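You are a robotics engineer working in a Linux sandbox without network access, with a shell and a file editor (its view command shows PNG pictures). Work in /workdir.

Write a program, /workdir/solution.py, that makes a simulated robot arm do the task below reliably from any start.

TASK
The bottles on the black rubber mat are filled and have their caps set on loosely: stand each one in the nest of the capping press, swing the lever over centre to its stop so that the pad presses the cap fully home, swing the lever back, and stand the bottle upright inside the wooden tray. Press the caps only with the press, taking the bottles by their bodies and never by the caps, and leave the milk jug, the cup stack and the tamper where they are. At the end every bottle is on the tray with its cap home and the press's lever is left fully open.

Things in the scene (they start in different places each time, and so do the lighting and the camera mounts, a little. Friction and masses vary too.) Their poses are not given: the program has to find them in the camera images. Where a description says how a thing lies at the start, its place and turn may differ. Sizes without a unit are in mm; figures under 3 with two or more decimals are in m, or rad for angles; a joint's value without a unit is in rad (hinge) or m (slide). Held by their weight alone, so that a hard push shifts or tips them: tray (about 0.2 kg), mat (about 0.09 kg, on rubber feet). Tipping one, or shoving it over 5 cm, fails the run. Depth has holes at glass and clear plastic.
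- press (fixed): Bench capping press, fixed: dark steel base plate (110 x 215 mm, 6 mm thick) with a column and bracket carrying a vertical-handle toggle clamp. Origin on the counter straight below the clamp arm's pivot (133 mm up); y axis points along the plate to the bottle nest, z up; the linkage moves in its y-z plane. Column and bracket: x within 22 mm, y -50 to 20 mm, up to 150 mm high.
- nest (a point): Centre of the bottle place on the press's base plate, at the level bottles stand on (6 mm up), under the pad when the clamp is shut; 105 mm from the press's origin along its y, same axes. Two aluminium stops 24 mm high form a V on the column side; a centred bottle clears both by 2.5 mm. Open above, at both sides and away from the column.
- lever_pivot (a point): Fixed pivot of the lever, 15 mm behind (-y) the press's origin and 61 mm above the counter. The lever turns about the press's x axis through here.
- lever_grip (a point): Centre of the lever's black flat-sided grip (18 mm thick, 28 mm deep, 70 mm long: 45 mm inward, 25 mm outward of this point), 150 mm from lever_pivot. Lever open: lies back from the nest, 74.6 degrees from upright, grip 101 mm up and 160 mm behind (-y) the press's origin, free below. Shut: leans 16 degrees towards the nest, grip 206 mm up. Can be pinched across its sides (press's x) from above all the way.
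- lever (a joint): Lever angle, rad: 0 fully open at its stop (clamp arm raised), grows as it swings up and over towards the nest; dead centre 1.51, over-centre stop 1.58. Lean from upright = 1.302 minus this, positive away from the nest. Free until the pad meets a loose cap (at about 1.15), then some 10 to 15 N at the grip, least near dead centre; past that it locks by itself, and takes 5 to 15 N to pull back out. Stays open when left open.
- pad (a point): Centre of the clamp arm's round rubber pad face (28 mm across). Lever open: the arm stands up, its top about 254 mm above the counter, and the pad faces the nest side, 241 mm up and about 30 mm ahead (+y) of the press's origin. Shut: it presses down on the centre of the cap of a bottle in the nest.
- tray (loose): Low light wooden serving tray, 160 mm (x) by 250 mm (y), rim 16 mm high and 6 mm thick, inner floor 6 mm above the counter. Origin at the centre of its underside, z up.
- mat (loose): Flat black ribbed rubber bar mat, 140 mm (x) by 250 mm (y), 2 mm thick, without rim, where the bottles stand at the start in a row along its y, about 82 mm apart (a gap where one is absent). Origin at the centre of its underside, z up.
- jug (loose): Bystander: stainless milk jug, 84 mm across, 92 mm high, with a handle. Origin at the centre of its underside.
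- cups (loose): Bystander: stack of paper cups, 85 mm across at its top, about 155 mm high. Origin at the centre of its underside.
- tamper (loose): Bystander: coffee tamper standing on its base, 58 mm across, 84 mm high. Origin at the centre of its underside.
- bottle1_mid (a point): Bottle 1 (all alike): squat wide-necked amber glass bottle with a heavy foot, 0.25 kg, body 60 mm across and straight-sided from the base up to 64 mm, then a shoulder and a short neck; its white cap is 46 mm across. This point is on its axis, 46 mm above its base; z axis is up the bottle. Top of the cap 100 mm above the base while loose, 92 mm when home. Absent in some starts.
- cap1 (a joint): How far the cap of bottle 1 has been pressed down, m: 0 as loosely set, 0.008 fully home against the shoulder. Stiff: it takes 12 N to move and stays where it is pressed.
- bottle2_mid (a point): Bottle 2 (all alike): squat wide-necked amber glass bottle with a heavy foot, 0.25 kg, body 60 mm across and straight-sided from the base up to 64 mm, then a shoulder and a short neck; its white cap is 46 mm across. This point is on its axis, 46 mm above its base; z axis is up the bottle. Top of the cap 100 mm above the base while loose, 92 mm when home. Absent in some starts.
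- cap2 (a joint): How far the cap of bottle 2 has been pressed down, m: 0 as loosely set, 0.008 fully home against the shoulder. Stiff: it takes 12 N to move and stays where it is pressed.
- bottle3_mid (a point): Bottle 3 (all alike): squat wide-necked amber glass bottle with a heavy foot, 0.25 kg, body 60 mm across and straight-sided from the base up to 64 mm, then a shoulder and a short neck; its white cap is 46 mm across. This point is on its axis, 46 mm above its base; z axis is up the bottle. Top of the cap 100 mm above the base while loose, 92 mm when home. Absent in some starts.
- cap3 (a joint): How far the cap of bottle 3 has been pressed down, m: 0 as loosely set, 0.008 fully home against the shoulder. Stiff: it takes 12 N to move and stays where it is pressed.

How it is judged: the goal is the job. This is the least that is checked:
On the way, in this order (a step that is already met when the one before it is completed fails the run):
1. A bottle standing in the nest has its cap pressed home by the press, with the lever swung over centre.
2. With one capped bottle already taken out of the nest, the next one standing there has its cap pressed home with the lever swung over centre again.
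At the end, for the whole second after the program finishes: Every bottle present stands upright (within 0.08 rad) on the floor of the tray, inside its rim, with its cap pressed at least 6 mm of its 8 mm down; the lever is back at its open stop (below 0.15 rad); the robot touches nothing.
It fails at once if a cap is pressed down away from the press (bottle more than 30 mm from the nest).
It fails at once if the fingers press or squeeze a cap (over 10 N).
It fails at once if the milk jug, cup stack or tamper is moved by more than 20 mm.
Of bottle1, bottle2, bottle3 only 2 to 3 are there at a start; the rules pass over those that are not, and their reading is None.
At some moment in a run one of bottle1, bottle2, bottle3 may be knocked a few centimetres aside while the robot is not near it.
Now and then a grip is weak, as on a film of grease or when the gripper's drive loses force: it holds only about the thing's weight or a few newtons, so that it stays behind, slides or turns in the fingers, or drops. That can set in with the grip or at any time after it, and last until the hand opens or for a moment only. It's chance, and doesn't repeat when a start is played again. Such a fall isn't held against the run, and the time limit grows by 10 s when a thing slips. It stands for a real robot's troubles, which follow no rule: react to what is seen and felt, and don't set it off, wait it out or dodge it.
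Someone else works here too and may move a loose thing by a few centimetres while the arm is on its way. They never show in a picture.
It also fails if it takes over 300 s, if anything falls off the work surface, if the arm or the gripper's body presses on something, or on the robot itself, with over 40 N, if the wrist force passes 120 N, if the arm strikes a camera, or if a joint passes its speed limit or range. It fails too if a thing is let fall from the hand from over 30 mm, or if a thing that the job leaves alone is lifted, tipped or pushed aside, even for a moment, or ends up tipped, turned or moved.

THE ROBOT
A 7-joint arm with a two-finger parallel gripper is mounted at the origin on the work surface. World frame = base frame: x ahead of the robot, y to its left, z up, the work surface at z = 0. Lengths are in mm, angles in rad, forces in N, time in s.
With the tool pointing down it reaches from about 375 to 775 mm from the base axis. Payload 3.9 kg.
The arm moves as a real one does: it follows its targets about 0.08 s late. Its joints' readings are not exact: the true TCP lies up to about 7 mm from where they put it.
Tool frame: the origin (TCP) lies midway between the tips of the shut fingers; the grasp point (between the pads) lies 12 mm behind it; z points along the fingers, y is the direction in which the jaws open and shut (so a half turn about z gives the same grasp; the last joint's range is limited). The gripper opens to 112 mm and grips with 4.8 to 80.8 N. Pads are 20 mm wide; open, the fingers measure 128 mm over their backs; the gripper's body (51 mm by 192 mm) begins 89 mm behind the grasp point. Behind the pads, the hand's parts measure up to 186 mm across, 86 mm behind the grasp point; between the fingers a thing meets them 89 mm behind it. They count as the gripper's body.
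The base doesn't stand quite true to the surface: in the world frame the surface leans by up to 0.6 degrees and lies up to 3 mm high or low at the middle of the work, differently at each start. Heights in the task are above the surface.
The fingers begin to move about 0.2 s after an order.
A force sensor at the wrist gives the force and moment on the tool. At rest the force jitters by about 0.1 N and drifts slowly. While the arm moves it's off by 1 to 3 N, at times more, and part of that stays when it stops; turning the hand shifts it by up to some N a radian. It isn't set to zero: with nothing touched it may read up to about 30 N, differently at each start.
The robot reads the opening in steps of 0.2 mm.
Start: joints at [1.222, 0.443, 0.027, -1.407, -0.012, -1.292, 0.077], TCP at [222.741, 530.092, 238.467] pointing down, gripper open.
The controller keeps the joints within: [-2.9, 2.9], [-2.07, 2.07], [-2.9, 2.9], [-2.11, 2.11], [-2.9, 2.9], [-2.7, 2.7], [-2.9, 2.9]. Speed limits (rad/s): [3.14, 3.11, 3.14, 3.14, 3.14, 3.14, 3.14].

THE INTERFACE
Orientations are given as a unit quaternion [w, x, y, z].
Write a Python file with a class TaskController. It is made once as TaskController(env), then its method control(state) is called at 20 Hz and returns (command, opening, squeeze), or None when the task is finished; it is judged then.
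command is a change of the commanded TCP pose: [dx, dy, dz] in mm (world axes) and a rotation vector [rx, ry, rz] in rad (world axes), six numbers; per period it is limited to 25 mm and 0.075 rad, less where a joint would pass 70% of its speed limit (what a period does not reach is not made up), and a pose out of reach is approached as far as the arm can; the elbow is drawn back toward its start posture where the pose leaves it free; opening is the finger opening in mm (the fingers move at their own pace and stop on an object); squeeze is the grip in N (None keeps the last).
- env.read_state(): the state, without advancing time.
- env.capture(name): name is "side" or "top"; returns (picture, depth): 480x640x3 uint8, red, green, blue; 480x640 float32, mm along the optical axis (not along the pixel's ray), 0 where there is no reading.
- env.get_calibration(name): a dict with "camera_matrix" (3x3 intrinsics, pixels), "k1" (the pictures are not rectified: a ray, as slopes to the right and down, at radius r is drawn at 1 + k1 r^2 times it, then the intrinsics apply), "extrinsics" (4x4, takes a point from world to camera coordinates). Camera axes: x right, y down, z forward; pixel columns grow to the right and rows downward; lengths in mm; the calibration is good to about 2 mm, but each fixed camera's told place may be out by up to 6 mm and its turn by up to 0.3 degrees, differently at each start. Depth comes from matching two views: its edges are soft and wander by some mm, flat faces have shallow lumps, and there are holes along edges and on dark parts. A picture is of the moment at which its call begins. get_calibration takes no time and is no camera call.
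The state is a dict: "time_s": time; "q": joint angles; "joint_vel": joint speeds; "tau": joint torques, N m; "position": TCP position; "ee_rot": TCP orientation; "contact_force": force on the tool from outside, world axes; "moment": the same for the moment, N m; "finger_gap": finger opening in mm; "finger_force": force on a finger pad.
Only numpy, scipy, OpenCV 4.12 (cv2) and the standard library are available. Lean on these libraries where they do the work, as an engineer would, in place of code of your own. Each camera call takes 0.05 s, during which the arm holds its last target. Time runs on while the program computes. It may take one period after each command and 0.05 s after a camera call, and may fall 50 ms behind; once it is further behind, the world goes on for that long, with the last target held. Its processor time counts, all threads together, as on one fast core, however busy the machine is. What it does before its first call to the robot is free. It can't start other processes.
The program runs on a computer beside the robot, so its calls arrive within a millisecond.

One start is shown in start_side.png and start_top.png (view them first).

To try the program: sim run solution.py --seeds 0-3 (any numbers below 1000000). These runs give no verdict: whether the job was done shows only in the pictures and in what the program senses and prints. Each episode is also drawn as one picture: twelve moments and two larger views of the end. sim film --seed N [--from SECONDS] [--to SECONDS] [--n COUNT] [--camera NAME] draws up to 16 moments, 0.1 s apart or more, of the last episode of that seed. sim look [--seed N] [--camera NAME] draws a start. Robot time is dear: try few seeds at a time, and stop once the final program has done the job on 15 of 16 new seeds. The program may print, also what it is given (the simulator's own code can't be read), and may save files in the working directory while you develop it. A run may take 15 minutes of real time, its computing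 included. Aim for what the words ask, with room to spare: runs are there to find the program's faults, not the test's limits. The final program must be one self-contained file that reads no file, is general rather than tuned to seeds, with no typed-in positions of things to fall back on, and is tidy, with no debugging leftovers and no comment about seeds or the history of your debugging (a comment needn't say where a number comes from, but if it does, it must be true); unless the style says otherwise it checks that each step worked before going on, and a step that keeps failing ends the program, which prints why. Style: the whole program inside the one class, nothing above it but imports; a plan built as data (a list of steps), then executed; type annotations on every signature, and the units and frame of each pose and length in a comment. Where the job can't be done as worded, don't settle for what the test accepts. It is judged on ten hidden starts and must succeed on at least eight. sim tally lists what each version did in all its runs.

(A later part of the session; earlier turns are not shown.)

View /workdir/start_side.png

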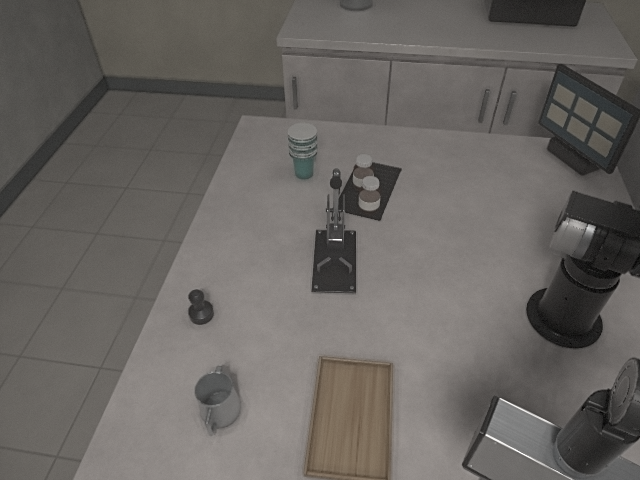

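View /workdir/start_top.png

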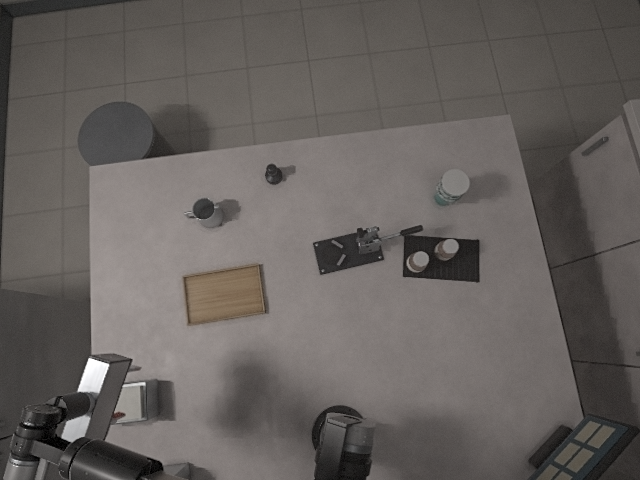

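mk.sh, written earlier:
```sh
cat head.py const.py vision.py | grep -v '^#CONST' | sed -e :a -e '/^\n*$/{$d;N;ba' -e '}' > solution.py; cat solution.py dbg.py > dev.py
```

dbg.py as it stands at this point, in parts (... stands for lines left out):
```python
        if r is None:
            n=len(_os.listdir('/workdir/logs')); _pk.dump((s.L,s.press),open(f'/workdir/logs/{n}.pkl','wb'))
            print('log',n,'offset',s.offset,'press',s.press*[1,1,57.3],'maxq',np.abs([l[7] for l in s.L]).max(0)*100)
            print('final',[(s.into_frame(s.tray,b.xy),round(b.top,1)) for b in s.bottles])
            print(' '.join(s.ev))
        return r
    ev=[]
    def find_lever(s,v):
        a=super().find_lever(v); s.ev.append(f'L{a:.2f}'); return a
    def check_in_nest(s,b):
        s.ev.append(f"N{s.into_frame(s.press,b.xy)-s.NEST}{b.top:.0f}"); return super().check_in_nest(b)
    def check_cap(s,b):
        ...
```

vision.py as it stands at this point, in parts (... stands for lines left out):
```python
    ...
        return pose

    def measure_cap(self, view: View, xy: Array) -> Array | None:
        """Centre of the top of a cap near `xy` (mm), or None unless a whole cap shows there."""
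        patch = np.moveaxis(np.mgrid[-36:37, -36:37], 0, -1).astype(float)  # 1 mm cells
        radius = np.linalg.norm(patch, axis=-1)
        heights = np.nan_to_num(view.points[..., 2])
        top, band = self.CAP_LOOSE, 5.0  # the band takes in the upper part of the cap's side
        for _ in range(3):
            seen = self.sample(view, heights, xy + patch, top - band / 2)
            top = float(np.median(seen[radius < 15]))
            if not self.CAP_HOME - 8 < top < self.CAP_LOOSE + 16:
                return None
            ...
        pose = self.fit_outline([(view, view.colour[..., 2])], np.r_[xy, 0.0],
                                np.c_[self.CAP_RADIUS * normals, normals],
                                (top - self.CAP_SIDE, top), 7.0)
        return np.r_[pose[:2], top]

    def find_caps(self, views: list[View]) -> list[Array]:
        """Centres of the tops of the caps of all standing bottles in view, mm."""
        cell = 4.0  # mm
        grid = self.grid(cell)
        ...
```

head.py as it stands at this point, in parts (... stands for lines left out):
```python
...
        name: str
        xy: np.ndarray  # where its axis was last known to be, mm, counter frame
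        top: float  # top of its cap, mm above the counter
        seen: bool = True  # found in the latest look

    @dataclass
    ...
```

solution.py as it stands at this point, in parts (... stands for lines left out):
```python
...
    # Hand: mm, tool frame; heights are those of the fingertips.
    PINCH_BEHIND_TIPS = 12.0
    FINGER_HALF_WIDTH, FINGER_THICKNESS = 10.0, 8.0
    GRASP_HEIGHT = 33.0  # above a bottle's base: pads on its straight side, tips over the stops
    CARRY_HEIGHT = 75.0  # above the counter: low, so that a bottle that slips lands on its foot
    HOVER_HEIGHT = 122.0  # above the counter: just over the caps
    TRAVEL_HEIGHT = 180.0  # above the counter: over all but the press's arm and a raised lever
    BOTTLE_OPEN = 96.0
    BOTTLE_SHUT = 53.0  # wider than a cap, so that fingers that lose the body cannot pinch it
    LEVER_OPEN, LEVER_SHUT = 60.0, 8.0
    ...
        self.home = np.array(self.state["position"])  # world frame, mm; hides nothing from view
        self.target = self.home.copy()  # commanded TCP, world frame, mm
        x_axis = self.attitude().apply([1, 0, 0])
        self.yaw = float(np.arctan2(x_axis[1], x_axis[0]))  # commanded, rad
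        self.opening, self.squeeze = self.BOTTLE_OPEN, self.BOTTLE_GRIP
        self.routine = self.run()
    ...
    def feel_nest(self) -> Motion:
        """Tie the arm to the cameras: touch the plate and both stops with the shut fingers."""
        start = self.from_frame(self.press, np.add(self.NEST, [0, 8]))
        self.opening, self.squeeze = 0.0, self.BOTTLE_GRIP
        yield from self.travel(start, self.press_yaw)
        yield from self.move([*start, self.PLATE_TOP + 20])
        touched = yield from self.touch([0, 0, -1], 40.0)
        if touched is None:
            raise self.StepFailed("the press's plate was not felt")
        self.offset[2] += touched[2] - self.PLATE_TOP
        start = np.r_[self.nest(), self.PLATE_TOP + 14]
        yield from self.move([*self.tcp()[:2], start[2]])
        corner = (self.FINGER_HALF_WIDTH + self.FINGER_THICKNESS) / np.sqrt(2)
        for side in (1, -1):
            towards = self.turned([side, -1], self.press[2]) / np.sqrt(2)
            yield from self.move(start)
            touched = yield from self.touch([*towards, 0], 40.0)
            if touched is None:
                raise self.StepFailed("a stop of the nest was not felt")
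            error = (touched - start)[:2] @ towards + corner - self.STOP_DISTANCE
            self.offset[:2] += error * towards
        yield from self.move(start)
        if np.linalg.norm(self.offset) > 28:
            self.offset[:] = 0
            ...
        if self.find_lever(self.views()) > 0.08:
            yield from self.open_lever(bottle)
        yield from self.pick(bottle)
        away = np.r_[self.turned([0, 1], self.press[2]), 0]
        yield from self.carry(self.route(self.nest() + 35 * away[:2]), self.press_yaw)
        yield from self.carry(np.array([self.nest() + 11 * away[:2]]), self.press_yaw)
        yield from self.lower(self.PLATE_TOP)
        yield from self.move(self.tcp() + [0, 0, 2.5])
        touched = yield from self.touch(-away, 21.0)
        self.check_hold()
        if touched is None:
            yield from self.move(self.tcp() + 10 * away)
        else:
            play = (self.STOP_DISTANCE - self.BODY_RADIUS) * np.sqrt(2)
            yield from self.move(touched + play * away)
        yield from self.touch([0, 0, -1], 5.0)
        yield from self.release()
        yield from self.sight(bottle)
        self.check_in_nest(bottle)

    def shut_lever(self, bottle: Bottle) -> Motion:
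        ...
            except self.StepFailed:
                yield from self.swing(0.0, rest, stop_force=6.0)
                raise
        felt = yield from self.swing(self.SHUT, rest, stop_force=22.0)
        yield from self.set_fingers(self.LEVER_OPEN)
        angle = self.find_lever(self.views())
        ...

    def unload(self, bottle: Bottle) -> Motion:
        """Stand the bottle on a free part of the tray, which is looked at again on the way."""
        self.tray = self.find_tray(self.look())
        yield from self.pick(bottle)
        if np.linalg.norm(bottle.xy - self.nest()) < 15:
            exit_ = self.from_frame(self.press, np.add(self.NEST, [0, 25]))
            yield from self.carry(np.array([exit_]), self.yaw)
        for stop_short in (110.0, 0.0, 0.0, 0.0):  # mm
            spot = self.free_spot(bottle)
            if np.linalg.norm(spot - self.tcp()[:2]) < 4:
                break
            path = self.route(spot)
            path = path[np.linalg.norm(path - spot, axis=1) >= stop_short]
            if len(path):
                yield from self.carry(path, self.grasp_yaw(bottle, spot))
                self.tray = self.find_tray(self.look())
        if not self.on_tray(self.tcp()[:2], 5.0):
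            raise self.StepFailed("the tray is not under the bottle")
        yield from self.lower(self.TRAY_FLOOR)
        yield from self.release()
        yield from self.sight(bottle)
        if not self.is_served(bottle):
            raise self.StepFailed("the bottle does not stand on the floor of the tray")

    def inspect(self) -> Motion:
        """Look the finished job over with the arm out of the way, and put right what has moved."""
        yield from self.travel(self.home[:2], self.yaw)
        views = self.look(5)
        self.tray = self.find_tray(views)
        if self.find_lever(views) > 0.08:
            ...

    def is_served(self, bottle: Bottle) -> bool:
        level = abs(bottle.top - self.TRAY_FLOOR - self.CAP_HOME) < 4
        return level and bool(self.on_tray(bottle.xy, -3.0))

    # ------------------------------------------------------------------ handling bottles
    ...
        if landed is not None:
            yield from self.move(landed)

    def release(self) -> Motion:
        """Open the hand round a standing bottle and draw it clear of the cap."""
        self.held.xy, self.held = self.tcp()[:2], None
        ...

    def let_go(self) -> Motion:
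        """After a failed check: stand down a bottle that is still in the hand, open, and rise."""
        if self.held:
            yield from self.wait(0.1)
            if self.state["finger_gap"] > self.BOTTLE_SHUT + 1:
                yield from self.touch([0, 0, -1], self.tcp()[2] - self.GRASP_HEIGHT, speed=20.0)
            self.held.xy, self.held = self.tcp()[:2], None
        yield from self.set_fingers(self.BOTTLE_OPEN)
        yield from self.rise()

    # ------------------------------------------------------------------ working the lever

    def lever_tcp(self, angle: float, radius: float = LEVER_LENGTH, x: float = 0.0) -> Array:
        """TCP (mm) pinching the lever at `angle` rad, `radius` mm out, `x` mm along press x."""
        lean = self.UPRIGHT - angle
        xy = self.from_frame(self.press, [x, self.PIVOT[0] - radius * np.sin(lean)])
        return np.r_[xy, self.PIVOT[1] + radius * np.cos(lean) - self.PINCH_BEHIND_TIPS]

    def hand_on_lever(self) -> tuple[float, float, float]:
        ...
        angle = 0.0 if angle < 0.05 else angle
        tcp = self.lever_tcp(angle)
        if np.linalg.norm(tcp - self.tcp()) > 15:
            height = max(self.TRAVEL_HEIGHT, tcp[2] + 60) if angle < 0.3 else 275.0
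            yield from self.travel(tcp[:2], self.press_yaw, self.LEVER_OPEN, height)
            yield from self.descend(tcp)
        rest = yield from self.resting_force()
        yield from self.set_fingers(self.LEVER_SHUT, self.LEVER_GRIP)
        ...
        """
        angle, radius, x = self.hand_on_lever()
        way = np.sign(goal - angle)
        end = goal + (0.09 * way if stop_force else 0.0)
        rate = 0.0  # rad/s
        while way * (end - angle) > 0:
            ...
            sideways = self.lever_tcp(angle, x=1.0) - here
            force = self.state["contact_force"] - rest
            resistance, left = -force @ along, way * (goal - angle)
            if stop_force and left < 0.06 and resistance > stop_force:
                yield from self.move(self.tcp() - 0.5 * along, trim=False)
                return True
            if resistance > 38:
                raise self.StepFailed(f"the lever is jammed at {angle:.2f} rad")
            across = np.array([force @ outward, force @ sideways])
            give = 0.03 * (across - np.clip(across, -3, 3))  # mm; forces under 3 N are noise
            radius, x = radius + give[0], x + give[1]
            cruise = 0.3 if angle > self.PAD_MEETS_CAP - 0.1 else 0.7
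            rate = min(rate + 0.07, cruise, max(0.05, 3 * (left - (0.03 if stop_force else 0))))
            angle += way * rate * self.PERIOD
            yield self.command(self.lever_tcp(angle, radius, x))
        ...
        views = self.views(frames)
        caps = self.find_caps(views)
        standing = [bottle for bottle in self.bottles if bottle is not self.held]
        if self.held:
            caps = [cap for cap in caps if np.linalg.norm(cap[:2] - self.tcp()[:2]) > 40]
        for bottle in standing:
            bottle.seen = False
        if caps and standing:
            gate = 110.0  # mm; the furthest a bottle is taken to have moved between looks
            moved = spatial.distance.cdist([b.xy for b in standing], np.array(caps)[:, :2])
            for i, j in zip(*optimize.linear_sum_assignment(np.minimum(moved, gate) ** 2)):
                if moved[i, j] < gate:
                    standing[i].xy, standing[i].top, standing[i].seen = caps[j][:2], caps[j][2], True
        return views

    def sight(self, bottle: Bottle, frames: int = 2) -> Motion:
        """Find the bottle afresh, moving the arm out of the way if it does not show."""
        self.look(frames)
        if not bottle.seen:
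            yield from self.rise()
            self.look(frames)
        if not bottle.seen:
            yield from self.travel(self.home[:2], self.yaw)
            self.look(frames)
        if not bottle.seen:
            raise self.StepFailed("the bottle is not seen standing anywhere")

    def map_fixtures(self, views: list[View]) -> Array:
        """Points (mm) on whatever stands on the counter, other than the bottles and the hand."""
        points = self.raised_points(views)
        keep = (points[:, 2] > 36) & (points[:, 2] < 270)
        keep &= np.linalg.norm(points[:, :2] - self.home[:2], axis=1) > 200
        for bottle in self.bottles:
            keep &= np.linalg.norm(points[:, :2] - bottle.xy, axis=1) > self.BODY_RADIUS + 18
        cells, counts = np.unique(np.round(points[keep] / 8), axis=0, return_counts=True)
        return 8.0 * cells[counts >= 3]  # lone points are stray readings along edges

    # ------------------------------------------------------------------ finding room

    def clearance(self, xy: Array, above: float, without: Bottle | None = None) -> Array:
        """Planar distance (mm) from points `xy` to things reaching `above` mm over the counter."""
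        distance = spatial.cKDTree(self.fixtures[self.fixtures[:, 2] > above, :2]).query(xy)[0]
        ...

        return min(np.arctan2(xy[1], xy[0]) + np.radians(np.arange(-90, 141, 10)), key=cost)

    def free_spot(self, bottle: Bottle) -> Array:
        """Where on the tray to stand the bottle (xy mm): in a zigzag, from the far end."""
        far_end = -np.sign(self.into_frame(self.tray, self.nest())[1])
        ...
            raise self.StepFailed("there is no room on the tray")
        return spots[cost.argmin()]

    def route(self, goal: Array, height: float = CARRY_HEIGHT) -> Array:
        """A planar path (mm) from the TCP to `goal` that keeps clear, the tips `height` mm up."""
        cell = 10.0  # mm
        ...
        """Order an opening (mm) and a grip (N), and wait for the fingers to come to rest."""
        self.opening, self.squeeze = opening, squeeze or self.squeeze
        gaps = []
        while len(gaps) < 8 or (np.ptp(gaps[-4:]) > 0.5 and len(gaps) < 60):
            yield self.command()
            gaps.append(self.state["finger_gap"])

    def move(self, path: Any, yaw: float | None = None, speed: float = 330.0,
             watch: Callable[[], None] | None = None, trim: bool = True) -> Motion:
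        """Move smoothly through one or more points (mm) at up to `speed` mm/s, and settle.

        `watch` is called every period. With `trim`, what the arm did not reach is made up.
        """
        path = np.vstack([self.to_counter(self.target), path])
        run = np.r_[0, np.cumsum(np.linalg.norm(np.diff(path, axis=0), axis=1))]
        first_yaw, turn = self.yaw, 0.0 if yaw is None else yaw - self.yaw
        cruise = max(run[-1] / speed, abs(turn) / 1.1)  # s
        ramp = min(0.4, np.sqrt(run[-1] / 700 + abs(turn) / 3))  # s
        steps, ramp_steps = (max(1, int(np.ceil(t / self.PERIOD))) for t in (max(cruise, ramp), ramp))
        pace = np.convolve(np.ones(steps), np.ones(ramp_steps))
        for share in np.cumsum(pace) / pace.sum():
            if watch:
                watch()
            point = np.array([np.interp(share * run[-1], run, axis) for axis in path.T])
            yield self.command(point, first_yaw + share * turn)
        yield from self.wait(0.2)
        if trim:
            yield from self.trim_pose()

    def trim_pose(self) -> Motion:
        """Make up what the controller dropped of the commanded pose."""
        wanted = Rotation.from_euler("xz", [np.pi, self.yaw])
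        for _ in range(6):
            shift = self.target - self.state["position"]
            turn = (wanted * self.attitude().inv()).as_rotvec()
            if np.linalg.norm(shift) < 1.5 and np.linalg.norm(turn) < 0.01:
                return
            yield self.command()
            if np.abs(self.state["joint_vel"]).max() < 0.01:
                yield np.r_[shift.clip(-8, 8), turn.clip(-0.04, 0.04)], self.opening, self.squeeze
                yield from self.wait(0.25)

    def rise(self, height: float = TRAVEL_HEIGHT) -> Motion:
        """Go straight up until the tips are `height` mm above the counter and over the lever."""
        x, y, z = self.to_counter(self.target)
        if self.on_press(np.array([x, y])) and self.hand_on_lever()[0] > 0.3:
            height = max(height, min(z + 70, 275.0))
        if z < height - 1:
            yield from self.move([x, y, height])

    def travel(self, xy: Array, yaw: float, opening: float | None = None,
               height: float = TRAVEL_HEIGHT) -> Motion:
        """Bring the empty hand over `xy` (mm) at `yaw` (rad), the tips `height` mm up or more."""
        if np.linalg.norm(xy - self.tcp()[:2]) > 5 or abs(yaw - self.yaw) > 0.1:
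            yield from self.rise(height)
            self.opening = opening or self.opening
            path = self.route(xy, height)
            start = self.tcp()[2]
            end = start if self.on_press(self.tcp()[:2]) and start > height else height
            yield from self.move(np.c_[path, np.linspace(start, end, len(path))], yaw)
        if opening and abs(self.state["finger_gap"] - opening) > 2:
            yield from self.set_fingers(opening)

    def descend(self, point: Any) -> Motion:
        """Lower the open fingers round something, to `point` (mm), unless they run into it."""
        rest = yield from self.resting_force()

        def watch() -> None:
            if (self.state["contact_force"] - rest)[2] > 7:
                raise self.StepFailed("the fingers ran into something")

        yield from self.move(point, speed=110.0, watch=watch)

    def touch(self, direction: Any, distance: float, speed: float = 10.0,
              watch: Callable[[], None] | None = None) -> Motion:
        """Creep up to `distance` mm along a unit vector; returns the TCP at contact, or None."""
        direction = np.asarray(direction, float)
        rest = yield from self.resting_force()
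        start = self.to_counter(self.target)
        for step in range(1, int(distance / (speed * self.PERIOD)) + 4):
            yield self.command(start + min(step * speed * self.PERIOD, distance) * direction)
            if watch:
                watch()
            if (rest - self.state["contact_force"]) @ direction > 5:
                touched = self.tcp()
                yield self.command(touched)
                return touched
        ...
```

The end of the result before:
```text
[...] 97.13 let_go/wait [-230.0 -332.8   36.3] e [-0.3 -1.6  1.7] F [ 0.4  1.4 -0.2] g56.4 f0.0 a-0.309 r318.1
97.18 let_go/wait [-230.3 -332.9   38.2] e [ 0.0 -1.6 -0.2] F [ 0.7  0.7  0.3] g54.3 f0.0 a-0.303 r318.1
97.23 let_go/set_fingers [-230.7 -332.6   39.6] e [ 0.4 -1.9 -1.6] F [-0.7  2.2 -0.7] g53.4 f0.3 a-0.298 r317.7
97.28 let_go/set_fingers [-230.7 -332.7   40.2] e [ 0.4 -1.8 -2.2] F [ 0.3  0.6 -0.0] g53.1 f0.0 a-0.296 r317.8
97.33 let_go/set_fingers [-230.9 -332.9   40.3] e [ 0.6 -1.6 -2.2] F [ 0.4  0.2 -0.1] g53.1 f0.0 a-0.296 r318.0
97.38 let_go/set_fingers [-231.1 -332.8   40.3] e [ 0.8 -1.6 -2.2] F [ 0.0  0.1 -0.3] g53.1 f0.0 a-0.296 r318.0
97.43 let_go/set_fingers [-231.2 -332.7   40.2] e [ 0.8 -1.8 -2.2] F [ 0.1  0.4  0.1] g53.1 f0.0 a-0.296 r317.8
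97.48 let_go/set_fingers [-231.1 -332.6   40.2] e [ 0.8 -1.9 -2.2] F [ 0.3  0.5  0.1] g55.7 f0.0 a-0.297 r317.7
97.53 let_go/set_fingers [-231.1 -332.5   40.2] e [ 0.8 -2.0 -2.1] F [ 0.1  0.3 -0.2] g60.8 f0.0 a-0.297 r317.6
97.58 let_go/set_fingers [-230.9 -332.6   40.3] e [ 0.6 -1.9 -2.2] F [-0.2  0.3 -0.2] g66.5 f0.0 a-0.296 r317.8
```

```bash
cd /workdir; python3 - <<'E'
s=open('const.py').read()
s=s.replace("np.linalg.norm(shift) < 1.5 and np.linalg.norm(turn) < 0.01","np.linalg.norm(shift) < 8 and np.linalg.norm(turn) < 0.03")
open('const.py','w').write(s)
E
sh mk.sh; mkdir -p h; cat dev.py - > probe2.py <<'E'
_C=TaskController
class TaskController(_C):
    def run(s):
        yield from s.survey()
        yield from s.feel_nest()
        out=[]
        sp=[(s.nest(),s.press_yaw),(s.bottles[0].xy,s.press_yaw),(s.bottles[-1].xy,s.grasp_yaw(s.bottles[-1],s.bottles[-1].xy)-0.6),(s.tray[:2],s.press_yaw)]
        for xy,yaw in sp:
            yield from s.travel(xy,yaw,96.)
            yield from s.move([*xy,122.])
            V=s.views(2)
            out.append((s.tcp(),s.attitude().as_matrix(),[(v.points,v.colour.astype(np.uint8),v.camera.centre) for v in V]))
        _pk.dump((out,s.offset),open('/workdir/h/%d.pkl'%round(s.press[0]),'wb'))
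E
time sim run probe2.py --seeds 1-3 | grep -v "^    final"; ls h
```

```text
seed 1: ran (29.23 s, 0.38 s of it while the program computed)
  peaks (forces smoothed over 0.04 s; joint_speed as a share of its limit): {'wrist_N': 13.26, 'joint_speed': 0.3}
  printed:
    log 3 offset [ 9.1 -6.5  3. ] press [563.3  69.4   3.5] maxq [122.2  71.6  27.2 192.6  10.1 129.2 196.3]
    T@0[329.6 390.1   0.4]
seed 2: ran (27.67 s, 0.17 s of it while the program computed)
  peaks (forces smoothed over 0.04 s; joint_speed as a share of its limit): {'wrist_N': 11.02, 'joint_speed': 0.31}; upsets: ['tray was moved 19 mm at 24.9 s']
  printed:
    log 2 offset [-3.9  3.2  4.2] press [610.5  66.8   5.4] maxq [122.2  77.3  26.1 189.4  12.7 129.2 208.7]
    T@0[440.7 399.   -3.5]
seed 3: ran (27.51 s, 0.31 s of it while the program computed)
  peaks (forces smoothed over 0.04 s; joint_speed as a share of its limit): {'wrist_N': 13.73, 'joint_speed': 0.29}; upsets: ['tray was moved 25 mm at 2.2 s']
  printed:
    log 1 offset [3.7 8.1 1.2] press [575.5 -38.5  -1.7] maxq [122.2  71.8  25.6 191.   13.3 129.2 198.8]
    T@0[490.1 347.5   0.4]
seed 1 drawn, picture: /workdir/pics/film_16_1.png
seed 2 drawn, picture: /workdir/pics/film_16_2.png
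seed 3 drawn, picture: /workdir/pics/film_16_3.png
3 run
563.pkl
575.pkl
611.pkl

real	0m39.772s
user	0m0.064s
sys	0m0.005s
```

```bash
cd /workdir; cat > t4.py <<'E'
import pickle,numpy as np,cv2
np.set_printoptions(precision=1,suppress=True,linewidth=200)
tiles=[]
for f in (611,563,575):
    out,off=pickle.load(open(f'h/{f}.pkl','rb')); print(f,off)
    row=[]
    for tcp,R,V in out:
        im=np.zeros((760,480,3),np.uint8); txt=''
        for (P,C,cen),col in zip(V,((0,255,0),(0,128,255))):
            T=((P-tcp)@R).reshape(-1,3); T=T[np.isfinite(T).all(1)]; T[:,2]*=-1
            T=T[(abs(T[:,0])<55)&(abs(T[:,1])<118)&(T[:,2]>-5)&(T[:,2]<240)]
            B=T[(T[:,2]>120)&(T[:,2]<215)]
            im[(120+2*B[:,0]).astype(int),(240+2*B[:,1]).astype(int)]=col
            im[(740-2*T[:,2]).astype(int),(240+4*T[:,0]).astype(int)]=col
            c=(cen-tcp)@R
            F=T[(T[:,2]>125)&(T[:,2]<190)&(abs(T[:,1])<75)]; S=T[(T[:,2]>125)&(T[:,2]<190)&(abs(T[:,0])<15)&(abs(T[:,1])>85)]; U=T[(T[:,2]>195)&(abs(T[:,0])<12)&(abs(T[:,1])>45)&(abs(T[:,1])<80)]
            m=lambda A,k:'%6.1f(%4d)'%(np.median(A[:,k]) if len(A) else np.nan,len(A))
            txt+=f' | cam {c[:2].round()} x{m(F,0)} y{m(S,1)} z{m(U,2)}'
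        print(tcp,'%.0f'%np.degrees(np.arctan2(R[1,0],R[0,0])),txt)
        cv2.rectangle(im,(48,69),(432,171),(255,255,255)); cv2.rectangle(im,(138,320),(342,538),(255,255,255)); cv2.rectangle(im,(200,692),(280,740),(255,255,255))
        row.append(im)
    tiles.append(np.hstack(row))
cv2.imwrite('z.png',np.vstack(tiles[:2]))
E
python3 t4.py
```

View /workdir/z.png

```text
611 [-3.9  3.2  4.2]
[600.  171.7 121.7] 95  | cam [-139. -326.] x -22.3( 132) y -92.6(  35) z 211.8( 182) | cam [ 629. -106.] x  26.6(1793) y 101.0(  20) z 210.6( 362)
[ 433.1 -202.3  122. ] 95  | cam [ 221. -123.] x -25.8(   4) y -94.8(  10) z 211.7( 138) | cam [989.  95.] x  29.1(1472) y  90.0(  24) z 210.1( 174)
[ 385.8 -364.4  121.7] 62  | cam [ 285. -259.] x -26.0(   9) y   nan(   0) z   nan(   0) | cam [1045. -496.] x  30.1(1188) y -98.5(  75) z 207.8( 120)
[440.7 399.  122.3] 95  | cam [-379. -187.] x -22.5( 485) y 103.8(   7) z 211.2( 184) | cam [389.  31.] x  26.8(1985) y  98.6(   7) z 209.8( 357)
563 [ 9.1 -6.5  3. ]
[555.6 175.9 121.6] 94  | cam [-162. -298.] x -24.1( 149) y -95.9(  34) z 211.4( 205) | cam [632. -85.] x  24.2(1870) y -91.1(  23) z 211.4( 379)
[ 446.  -159.3  121.9] 94  | cam [ 167. -167.] x -27.6(   5) y -96.3(  14) z 211.8( 146) | cam [961.  44.] x  27.0(1570) y  90.4(  10) z 211.0( 189)
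[ 440.  -328.6  122.1] 59  | cam [ 191. -314.] x -25.9(   5) y   nan(   0) z 232.3(   2) | cam [ 963. -593.] x  26.2(1142) y -98.1( 113) z 208.6( 140)
[329.9 390.  122.5] 94  | cam [-392.  -83.] x -25.2( 533) y  97.7(   7) z 211.9( 218) | cam [403. 128.] x  24.9(2178) y -98.3(  17) z 211.9( 727)
575 [3.7 8.1 1.2]
[577.7  67.6 121.7] 88  | cam [ -93. -279.] x -23.0(  78) y -92.0(  31) z 211.5( 133) | cam [ 716. -180.] x  25.4(1806) y -88.7(  39) z 210.4( 296)
[ 474.1 -253.1  121.8] 88  | cam [ 233. -183.] x -27.2(   2) y -89.5(  16) z 213.9( 119) | cam [1042.  -86.] x  28.3(1464) y 100.0(  16) z 213.3( 149)
[ 397.1 -393.1  121.5] 51  | cam [ 230. -316.] x   nan(   0) y   nan(   0) z   nan(   0) | cam [ 931. -731.] x  30.0(1008) y -95.5( 147) z 212.2( 111)
[490.  347.5 122.3] 88  | cam [-372. -181.] x -22.8( 442) y 106.0(   5) z 208.8( 145) | cam [439. -84.] x  25.5(2179) y 107.9(  15) z 208.2( 353)
```

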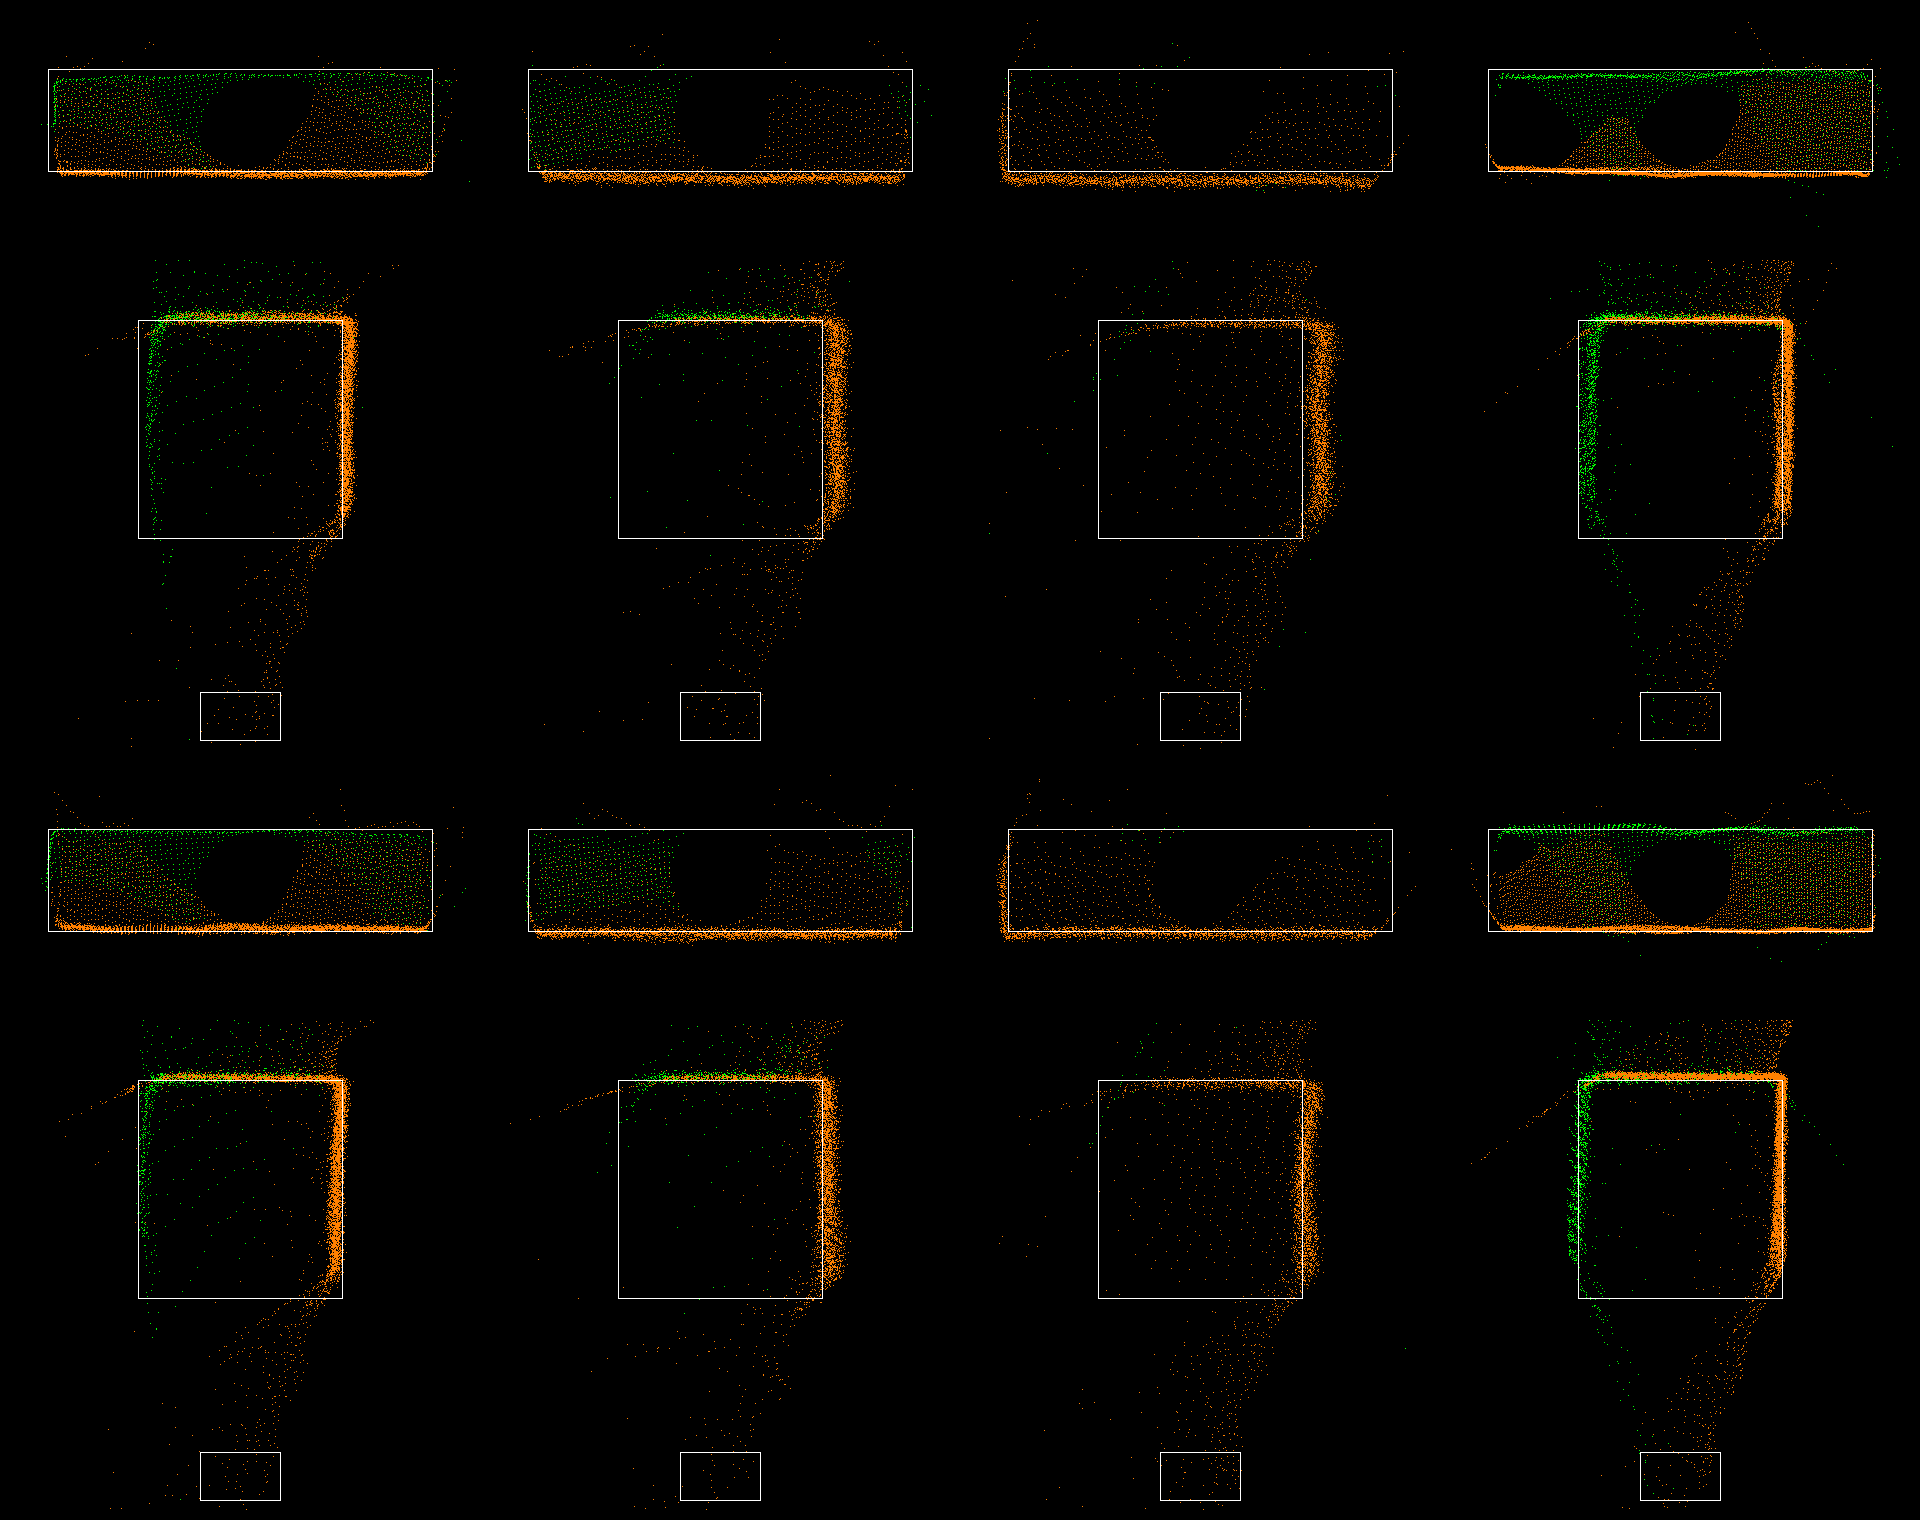

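```bash
cd /workdir; python3 - <<'E'
import pickle,numpy as np
L,_=pickle.load(open('logs/0.pkl','rb'))
c=[l for l in L if '/carry' in l[1] or '/lower' in l[1]]
print(min(l[6] for l in c),min(l[5] for l in c),max(l[5] for l in c), np.ptp([l[4] for l in c if 'carry' in l[1]],axis=0))
f=[(np.linalg.norm(l[4]-L[0][4]),l[0],l[1]) for l in L]; print(sorted(f)[-6:])
s=open('const.py').read()
def rep(a,b,new):
    global s
    i=s.index(a); j=s.index(b,i); s=s[:i]+new+s[j:]
def sub(a,b):
    global s
    assert s.count(a)==1,a; s=s.replace(a,b)
sub("    GRASP_HEIGHT = 33.0","    BODY_FACE = 24.5  # from the tool's axis to the broad faces of the gripper's body\n    GRASP_HEIGHT = 34.0")
rep("        away = np.r_[self.turned([0, 1]","        yield from self.release()\n        yield from self.sight(bottle)\n        self.check_in_nest",'''        away = np.r_[self.turned([0, 1], self.press[2]), 0]
        way_in = self.nest() + np.outer([35, 11], away[:2])
        yield from self.carry(np.vstack([self.route(way_in[0]), way_in[1]]), self.press_yaw)
        skim = self.PLATE_TOP + self.GRASP_HEIGHT + 11  # the bottle's foot is between the stops
        landed = yield from self.touch([0, 0, -1], self.tcp()[2] - skim, 35.0, self.check_hold)
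        if landed is not None:  # it hangs low in the fingers
            yield from self.move(landed + [0, 0, 8])
        start = self.to_counter(self.target)
        touched = yield from self.touch(-away, 23.0, 12.0, self.check_hold)
        if touched is None:
            raise self.StepFailed("the bottle did not meet the stops")
        x, y = self.into_frame(self.press, touched[:2])
        play = (self.STOP_DISTANCE - self.BODY_RADIUS) * np.sqrt(2) - abs(x)
        yield from self.move([*self.from_frame(self.press, [0, y + play]), start[2]])
        yield from self.lower(self.PLATE_TOP)
''')
sub("yield from self.swing(self.SHUT, rest, stop_force=22.0)","yield from self.swing(self.SHUT, rest, stop_force=14.0)")
rep("        self.tray = self.find_tray(self.look())\n        yield from self.pick","        if not self.on_tray(self.tcp()[:2], 5.0)",'''        self.tray = self.find_tray(self.look())
        yield from self.pick(bottle)
        for stop_short in (110.0, 0.0, 0.0, 0.0):  # mm
            spot = self.free_spot(bottle)
            if np.linalg.norm(spot - self.tcp()[:2]) < 5:
                break
            path = self.route(spot)
            path = path[np.linalg.norm(path - spot, axis=1) >= stop_short]
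            if len(path):
                yield from self.carry(path, self.grasp_yaw(bottle, spot))
                self.tray = self.find_tray(self.look(1))
''')
sub('''        yield from self.travel(self.home[:2], self.yaw)
        views = self.look(5)''','''        yield from self.stand_back()
        views = self.look(5)''')
sub('''            yield from self.travel(self.home[:2], self.yaw)
            self.look(frames)''','''            yield from self.stand_back()
            views = self.look(frames)''')
sub('''it does not show."""
        self.look(frames)
        if not bottle.seen:
            yield from self.rise()
            self.look(frames)''','''it does not show.

        Returns the views it was found in.
        """
        views = self.look(frames)
        if not bottle.seen:
            yield from self.rise()
            views = self.look(frames)''')
sub('''            raise self.StepFailed("the bottle is not seen standing anywhere")
''','''            raise self.StepFailed("the bottle is not seen standing anywhere")
        return views

    def hand_error(self, views: list[View]) -> Array:
        """Where the hand is seen less where the joints put it (xy mm), along the tool's x only.

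        That is the direction in which the jaws do not centre a bottle. Zero if it does not show.
        """
        tcp, axes = self.tcp(), self.attitude().as_matrix()
        points = (self.raised_points(views) - tcp) @ axes
        x = points[(np.abs(points[:, 1]) < 75) & (np.abs(points[:, 2] + 155) < 35), 0]
        errors = x - np.sign(x) * self.BODY_FACE
        errors = errors[np.abs(errors) < 14]
        return np.median(errors) * axes[:2, 0] if len(errors) > 200 else np.zeros(2)
''')
sub('''    def check_in_nest(''','''    def check_firm_hold(self) -> None:
        self.check_hold()
        if self.state["finger_force"] < 0.7 * self.BOTTLE_GRIP:
            raise self.StepFailed(f"the grip has weakened to {self.state['finger_force']:.0f} N")

    def check_in_nest(''')
sub("return level and bool(self.on_tray(bottle.xy, -3.0))","return level and bottle.tilt < 0.12 and bool(self.on_tray(bottle.xy, -3.0))")
rep("        for _ in range(3):\n            xy = bottle.xy","    def release",'''        for _ in range(3):
            xy = bottle.xy
            yaw = self.grasp_yaw(bottle, xy)
            yield from self.travel([*xy, self.HOVER_HEIGHT], yaw, self.BOTTLE_OPEN)
            views = yield from self.sight(bottle)
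            if np.linalg.norm(bottle.xy - xy) < 8:
                break
        else:
            raise self.StepFailed("the bottle does not keep still")
        if np.linalg.norm(xy - self.tcp()[:2]) > 10:  # the arm had to stand back to see it
            yield from self.travel([*xy, self.HOVER_HEIGHT], yaw)
            views = self.look()
        xy = bottle.xy - self.hand_error(views)
        height = self.floor_under(xy) + self.GRASP_HEIGHT
        yield from self.descend([[*xy, self.HOVER_HEIGHT - 10], [*xy, height]])
        yield from self.set_fingers(self.BOTTLE_SHUT, self.BOTTLE_GRIP)
        self.held = bottle
        yield from self.move([*xy, self.CARRY_HEIGHT], speed=90.0, watch=self.check_firm_hold)

    def carry(self, path: Array, yaw: float) -> Motion:
        """Carry the held bottle along a planar path (mm), ending at hand yaw `yaw` (rad)."""
        path = np.c_[path, np.full(len(path), self.CARRY_HEIGHT)]
        yield from self.move(path, yaw, speed=150.0, watch=self.check_firm_hold)

    def lower(self, floor: float) -> Motion:
        """Lower the held bottle until it is felt to stand on a floor `floor` mm up."""
        distance = self.tcp()[2] - floor - self.GRASP_HEIGHT + 9
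        if (yield from self.touch([0, 0, -1], distance, 25.0, self.check_hold)) is None:
            raise self.StepFailed("the bottle was not felt to land")

''')
rep("        if self.held:\n            yield from self.wait(0.1)","    # ------------------------------------------------------------------ working",'''        if self.held:
            try:
                self.check_hold()
                spot = self.flat_spot()
                if np.linalg.norm(spot - self.tcp()[:2]) > 3:
                    yield from self.move([*spot, self.tcp()[2]], speed=150.0, watch=self.check_hold)
                distance = self.tcp()[2] - self.floor_under(spot) - self.GRASP_HEIGHT + 5
                yield from self.touch([0, 0, -1], distance, 50.0, self.check_hold)
            except self.StepFailed:
                pass  # it has left the fingers, and the next look will find it
            self.held.xy, self.held = self.tcp()[:2], None
        yield from self.set_fingers(self.BOTTLE_OPEN)
        yield from self.rise()

''')
sub('''            height = max(self.TRAVEL_HEIGHT, tcp[2] + 60) if angle < 0.3 else 275.0
            yield from self.travel(tcp[:2], self.press_yaw, self.LEVER_OPEN, height)
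''','''            height = self.TRAVEL_HEIGHT if angle < 0.2 else self.OVER_PRESS
            yield from self.travel(tcp + [0, 0, 55], self.press_yaw, self.LEVER_OPEN, height)
''')
sub("    BOTTLE_OPEN = 96.0","    OVER_PRESS = 275.0  # above the counter: over those too\n    BOTTLE_OPEN = 96.0")
sub("end = goal + (0.09 * way if stop_force else 0.0)","end = goal + (0.15 * way if stop_force else 0.0)")
sub('''            if stop_force and left < 0.06 and resistance > stop_force:
                yield from self.move(self.tcp() - 0.5 * along, trim=False)
                return True''','''            near_stop = way * (goal - self.hand_on_lever()[0]) < 0.05
            if stop_force and near_stop and resistance > stop_force:
                yield self.command(self.tcp())
                return True''')
sub('''            give = 0.03 * (across - np.clip(across, -3, 3))  # mm; forces under 3 N are noise''','''            give = 0.02 * (across - np.clip(across, -5, 5))  # mm; smaller forces are let be''')
sub('''            cruise = 0.3 if angle > self.PAD_MEETS_CAP - 0.1 else 0.7
            rate = min(rate + 0.07, cruise, max(0.05, 3 * (left - (0.03 if stop_force else 0))))''','''            cruise = 0.35 if angle > self.PAD_MEETS_CAP - 0.05 else 0.8
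            rate = min(rate + 0.1, cruise, max(0.1, 5 * left))''')
sub("standing[i].xy, standing[i].top, standing[i].seen = caps[j][:2], caps[j][2], True","bottle = standing[i]\n                    bottle.xy, bottle.top, bottle.seen = caps[j][:2], caps[j][2], True\n                    bottle.tilt = np.linalg.norm(caps[j][3:])")
sub('''    def route(self''','''    def flat_spot(self) -> Array:
        """The nearest place (xy mm) to stand the held bottle clear of rims, edges and stops."""
        here = self.tcp()[:2]
        if self.tcp()[2] < self.CARRY_HEIGHT - 10:  # just lifted or about to land
            return here
        spots = here + np.mgrid[-120:121:4, -120:121:4].reshape(2, -1).T
        local = self.into_frame(self.press, spots)
        beyond_plate = np.abs(local - self.PLATE_CENTRE) - np.array(self.PLATE_SIZE) / 2
        before_nest = (local[:, 1] - self.NEST[1] > np.abs(local[:, 0]) + 3) & (local[:, 1] < 140)
        flat = ((beyond_plate.max(1) > 35) | before_nest) & ~self.on_tray(spots, -72.0)
        flat = (flat | self.on_tray(spots, 6.0)) & (self.clearance(spots, 0, self.held) > 45)
        distance = np.linalg.norm(spots - here, axis=1)
        return spots[flat][distance[flat].argmin()] if flat.any() else here

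    def route(self''')
rep("    def move(self, path","    def touch(",'''    def move(self, path: Any, yaw: float | None = None, speed: float = 330.0,
             watch: Callable[[], None] | None = None, then: Array | None = None) -> Motion:
        """Move through one or more points (mm) at up to `speed` mm/s, rounding the corners.

        The hand turns to `yaw` (rad) on the way, and only after that goes on to the point `then`.
        `watch` is called every period.
        """
        path = np.vstack([self.to_counter(self.target), path])
        run = np.r_[0, np.cumsum(np.linalg.norm(np.diff(path, axis=0), axis=1) + 1e-6)]
        poses = np.c_[path, np.interp(run, run[[0, -1]], [self.yaw, self.yaw if yaw is None else yaw])]
        if then is not None:
            poses = np.vstack([poses, [*then, poses[-1, 3]]])
        legs = np.diff(poses, axis=0)
        seconds = np.maximum(np.linalg.norm(legs[:, :3], axis=1) / speed, np.abs(legs[:, 3]) / 1.1)
        times = np.r_[0, np.cumsum(seconds + 1e-6)]
        ticks = np.arange(1, np.ceil(times[-1] / self.PERIOD) + 1) * self.PERIOD
        ramp = int(np.clip(np.sqrt(times[-1] * speed), 3, 7))  # periods
        kernel = np.ones(ramp) / ramp
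        track = [np.convolve(np.r_[[axis[0]] * (ramp - 1), np.interp(ticks, times, axis),
                                   [axis[-1]] * (ramp + 3)], kernel, "valid") for axis in poses.T]
        for pose in np.transpose(track):
            if watch:
                watch()
            yield self.command(pose[:3], pose[3])
        yield from self.catch_up()

    def catch_up(self) -> Motion:
        """Make up what the controller dropped of a command; joint friction's lag is left alone."""
        wanted = Rotation.from_euler("xz", [np.pi, self.yaw])
        for attempt in range(8):
            shift = self.target - self.state["position"]
            turn = (wanted * self.attitude().inv()).as_rotvec()
            if np.linalg.norm(shift) < 8 and np.linalg.norm(turn) < 0.03:
                return
            if attempt:
                yield np.r_[shift.clip(-10, 10), turn.clip(-0.04, 0.04)], self.opening, self.squeeze
            yield from self.wait(0.3)

    def rise(self) -> Motion:
        """Go straight up to travelling height, or clear of a raised lever."""
        x, y, z = self.to_counter(self.target)
        at_raised_lever = self.on_press(np.array([x, y])) and self.hand_on_lever()[0] > 0.2
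        height = self.OVER_PRESS if at_raised_lever else self.TRAVEL_HEIGHT
        if z < height - 1:
            yield from self.move([x, y, height])

    def travel(self, point: Any, yaw: float, opening: float | None = None,
               height: float = TRAVEL_HEIGHT) -> Motion:
        """Bring the empty hand to `point` (mm) and `yaw` (rad), crossing at `height` mm or more."""
        point, here = np.asarray(point, float), self.to_counter(self.target)
        self.opening = self.opening if opening is None else opening
        if np.linalg.norm((point - here)[:2]) < 10 and abs(yaw - self.yaw) < 0.2:
            yield from self.move(point, yaw)
        else:
            if here[2] < self.HOVER_HEIGHT - 1 or height == self.OVER_PRESS:
                yield from self.move([*here[:2], max(height, here[2])])
            height = max(height, here[2])
            path = self.route(point[:2], height)
            yield from self.move(np.c_[path, np.full(len(path), height)], yaw, then=point)
        if abs(self.state["finger_gap"] - self.opening) > 2:
            yield from self.set_fingers(self.opening)

    def stand_back(self) -> Motion:
        """Take the arm to where it started, out of the cameras' way."""
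        height = self.home[2]
        yield from self.travel(self.home, self.home_yaw, height=height)

    def descend(self, path: Any) -> Motion:
        """Lower the open fingers round something along `path` (mm), unless they run into it."""
        rest = yield from self.resting_force()

        def watch() -> None:
            if (self.state["contact_force"] - rest)[2] > 7:
                raise self.StepFailed("the fingers ran into something")

        yield from self.move(path, speed=110.0, watch=watch)

''')
sub('''        height = self.home[2]
        yield from self.travel(self.home, self.home_yaw, height=height)''','''        yield from self.travel(self.home, self.home_yaw, height=self.home[2])''')
sub('''        self.yaw = float(np.arctan2(x_axis[1], x_axis[0]))  # commanded, rad''','''        self.home_yaw = float(np.arctan2(x_axis[1], x_axis[0]))  # rad
        self.yaw = self.home_yaw  # commanded, rad''')
sub('''        self.opening, self.squeeze = 0.0, self.BOTTLE_GRIP
        yield from self.travel(start, self.press_yaw)
        yield from self.move([*start, self.PLATE_TOP + 20])
''','''        yield from self.travel([*start, self.HOVER_HEIGHT], self.press_yaw, 0.0)
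        yield from self.descend([*start, self.PLATE_TOP + 18])
''')
sub('''        start = np.r_[self.nest(), self.PLATE_TOP + 14]
        yield from self.move([*self.tcp()[:2], start[2]])
''','''        start = np.r_[self.nest(), self.PLATE_TOP + 13]
''')
sub('''        yield from self.move(start)
        if np.linalg.norm(self.offset)''','''        yield from self.move([start, [*start[:2], self.HOVER_HEIGHT]])
        if np.linalg.norm(self.offset)''')
sub("        for _ in range(3):\n            yield self.command()\n            readings","        for _ in range(2):\n            yield self.command()\n            readings")
sub("while len(gaps) < 8 or (np.ptp(gaps[-4:]) > 0.5 and len(gaps) < 60)","while len(gaps) < 8 or (np.ptp(gaps[-3:]) > 0.7 and len(gaps) < 60)")
sub("    def free_spot","    def free_spot")
open('const.py','w').write(s)

s=open('head.py').read()
sub("        seen: bool = True","        tilt: float = 0.0  # of the cap's top, rad\n        seen: bool = True")
open('head.py','w').write(s)
s=open('vision.py').read()
sub('''"""Centre of the top of a cap near `xy` (mm), or None unless a whole cap shows there."""''','''"""A cap's top near `xy`: [x, y, z mm, dz/dx, dz/dy]; None unless all of it shows."""''')
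sub("        return np.r_[pose[:2], top]\n","""        middle = (radius < 17) & (np.abs(seen - top) < 8)
        design = np.c_[patch[middle], np.ones(middle.sum())]
        return np.r_[pose[:2], top, np.linalg.lstsq(design, seen[middle], rcond=None)[0][:2]]
""")
sub('"""Centres of the tops of the caps of all standing bottles in view, mm."""','"""The caps of all standing bottles in view, each as `measure_cap` gives it."""')
open('vision.py','w').write(s)
s=open('dbg.py').read()
s=s.replace("round(b.top,1))","round(float(b.top),1),round(float(b.tilt),3))")
s+='''    def hand_error(s,v):
        e=super().hand_error(v); s.ev.append(f"H{e}"); return e
'''
open('dbg.py','w').write(s)
E
sh mk.sh; time sim run dev.py --seeds 4-6
```

```text
34.818722668569535 59.43599999999999 59.67 [3.96145882 3.38802775 3.76285421]
[(np.float64(51.3901875790946), 203.45, 'shut_lever/set_fingers'), (np.float64(51.51372555546664), 203.3, 'shut_lever/swing/move/wait'), (np.float64(51.57326322302428), 203.4, 'shut_lever/set_fingers'), (np.float64(52.25035395576872), 203.25, 'shut_lever/swing/move/wait'), (np.float64(54.03872826627534), 203.15, 'shut_lever/swing/move/wait'), (np.float64(55.19073395687581), 203.2, 'shut_lever/swing/move/wait')]
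seed 4: ran (63.13 s, 0.23 s of it while the program computed)
  peaks (forces smoothed over 0.04 s; joint_speed as a share of its limit): {'wrist_N': 24.21, 'joint_speed': 0.37}
  printed:
    42.0 s, open lever (bottle 1): the lever is still 1.40 rad from its open stop
    47.3 s, open lever (bottle 1): the lever slipped (gap 11.9 mm)
    54.6 s, open lever (bottle 1): the lever is still 1.38 rad from its open stop
    60.0 s, open lever (bottle 1): the lever slipped (gap 11.9 mm)
    Stopped: open lever (bottle 1) failed 4 times; last: the lever slipped (gap 11.9 mm).
    log 4 offset [7.9 5.5 5.9] press [653.1  37.9  19.5] maxq [122.2  91.2  18.1 176.4  13.8 165.5 202.7]
    final [(array([ 129.3, -233.6]), 105.7, 0.043), (array([  94.2, -574.8]), 102.8, 0.014), (array([  94.3, -647.8]), 101.4, 0.087)]
    T@0[490.7 369.3  -0.6] L0.01 H[ 0.  -0.1] N[-1.4 -1.8]106 L0.02 N[-1.5 -2.2]106 L1.59 L1.59 L1.40 L1.39 L0.02 L1.38 L1.40
seed 5: ran (106.21 s, 0.86 s of it while the program computed)
  peaks (forces smoothed over 0.04 s; joint_speed as a share of its limit): {'wrist_N': 48.69, 'joint_speed': 0.32}; upsets: ['bottle3 knocked at 71.5 s']
  printed:
    Done: 2 bottles capped and on the tray, lever open.
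    log 5 offset [3.7 4.3 4.4] press [622.2  83.5   7. ] maxq [122.2  82.8  27.5 208.   13.4 145.1 228.7]
    final [(array([ 20.9, -55.3]), 97.1, 0.03), (array([-24. ,  19.6]), 98.8, 0.051)]
    T@0[ 364.9 -222.1   -2.3] L0.02 H[-0.4  4.7] MOVED1@25[0.6 7.1] N[2.8 2. ]105 L0.01 N[2.8 2. ]105 L1.61 L1.61 L0.02 CAP97.9
     H[-0.8  6.4] MOVED1@56[-0.4 14.4] L0.01 H[-0.9  4.6] MOVED2@71[0.5 7.4] N[2.5 1.6]105 L0.01 N[ 1.  -1.6]104 L1.60 L1.60 L0.02 CAP97.9
     H[-0.8  6.5] MOVED2@101[-1. 13.] L0.01
seed 6: ran (138.52 s, 0.78 s of it while the program computed)
  peaks (forces smoothed over 0.04 s; joint_speed as a share of its limit): {'wrist_N': 31.29, 'joint_speed': 0.39}; upsets: ['bottle1 knocked at 37.0 s']
  printed:
    22.6 s, load (bottle 1): the bottle did not meet the stops
    44.3 s, shut lever (bottle 1): the bottle is not seated in the nest (74 mm off)
    Done: 2 bottles capped and on the tray, lever open.
    log 6 offset [5.5 5.7 5.7] press [664.   -4.  -14.6] maxq [122.2  92.5  35.6 181.9  14.  144.2 183.9]
    final [(array([-17.9, -61.1]), 98.1, 0.041), (array([21.4,  5.8]), 97.5, 0.039)]
    T@0[ 514.2 -326.4    3.3] L0.02 H[0.9 2.8] L0.01 MOVED1@26[0.7 9.6] H[0.8 3.1] N[ 0.3 -0.7]105 L0.02 MOVED1@42[17.4 72.3] N[-1.2 73.6]103 L0.02 H[1.  3.3] MOVED1@57[-2.7 -7.5] N[0.4 3.3]105 L0.02 N[0.3 3. ]105 L1.57 L1.58 L0.02 CAP98.6
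     H[0.7 2.5] MOVED1@88[-2.2  7.5] L0.02 H[0.7 2.8] N[ 0.5 -0.9]105 L0.02 N[ 0.6 -1. ]104 L1.58 L1.59 L0.02 CAP98.6
     H[0.6 2.4] T@130[ 1.5 -6.8  0.3] MOVED2@133[-2.4  4.7] T@137[-1.7  5.9 -0.3] L0.02
seed 4 drawn, picture: /workdir/pics/film_19_4.png
seed 5 drawn, picture: /workdir/pics/film_19_5.png
seed 6 drawn, picture: /workdir/pics/film_19_6.png
3 run

real	2m49.000s
user	0m0.032s
sys	0m0.016s
```

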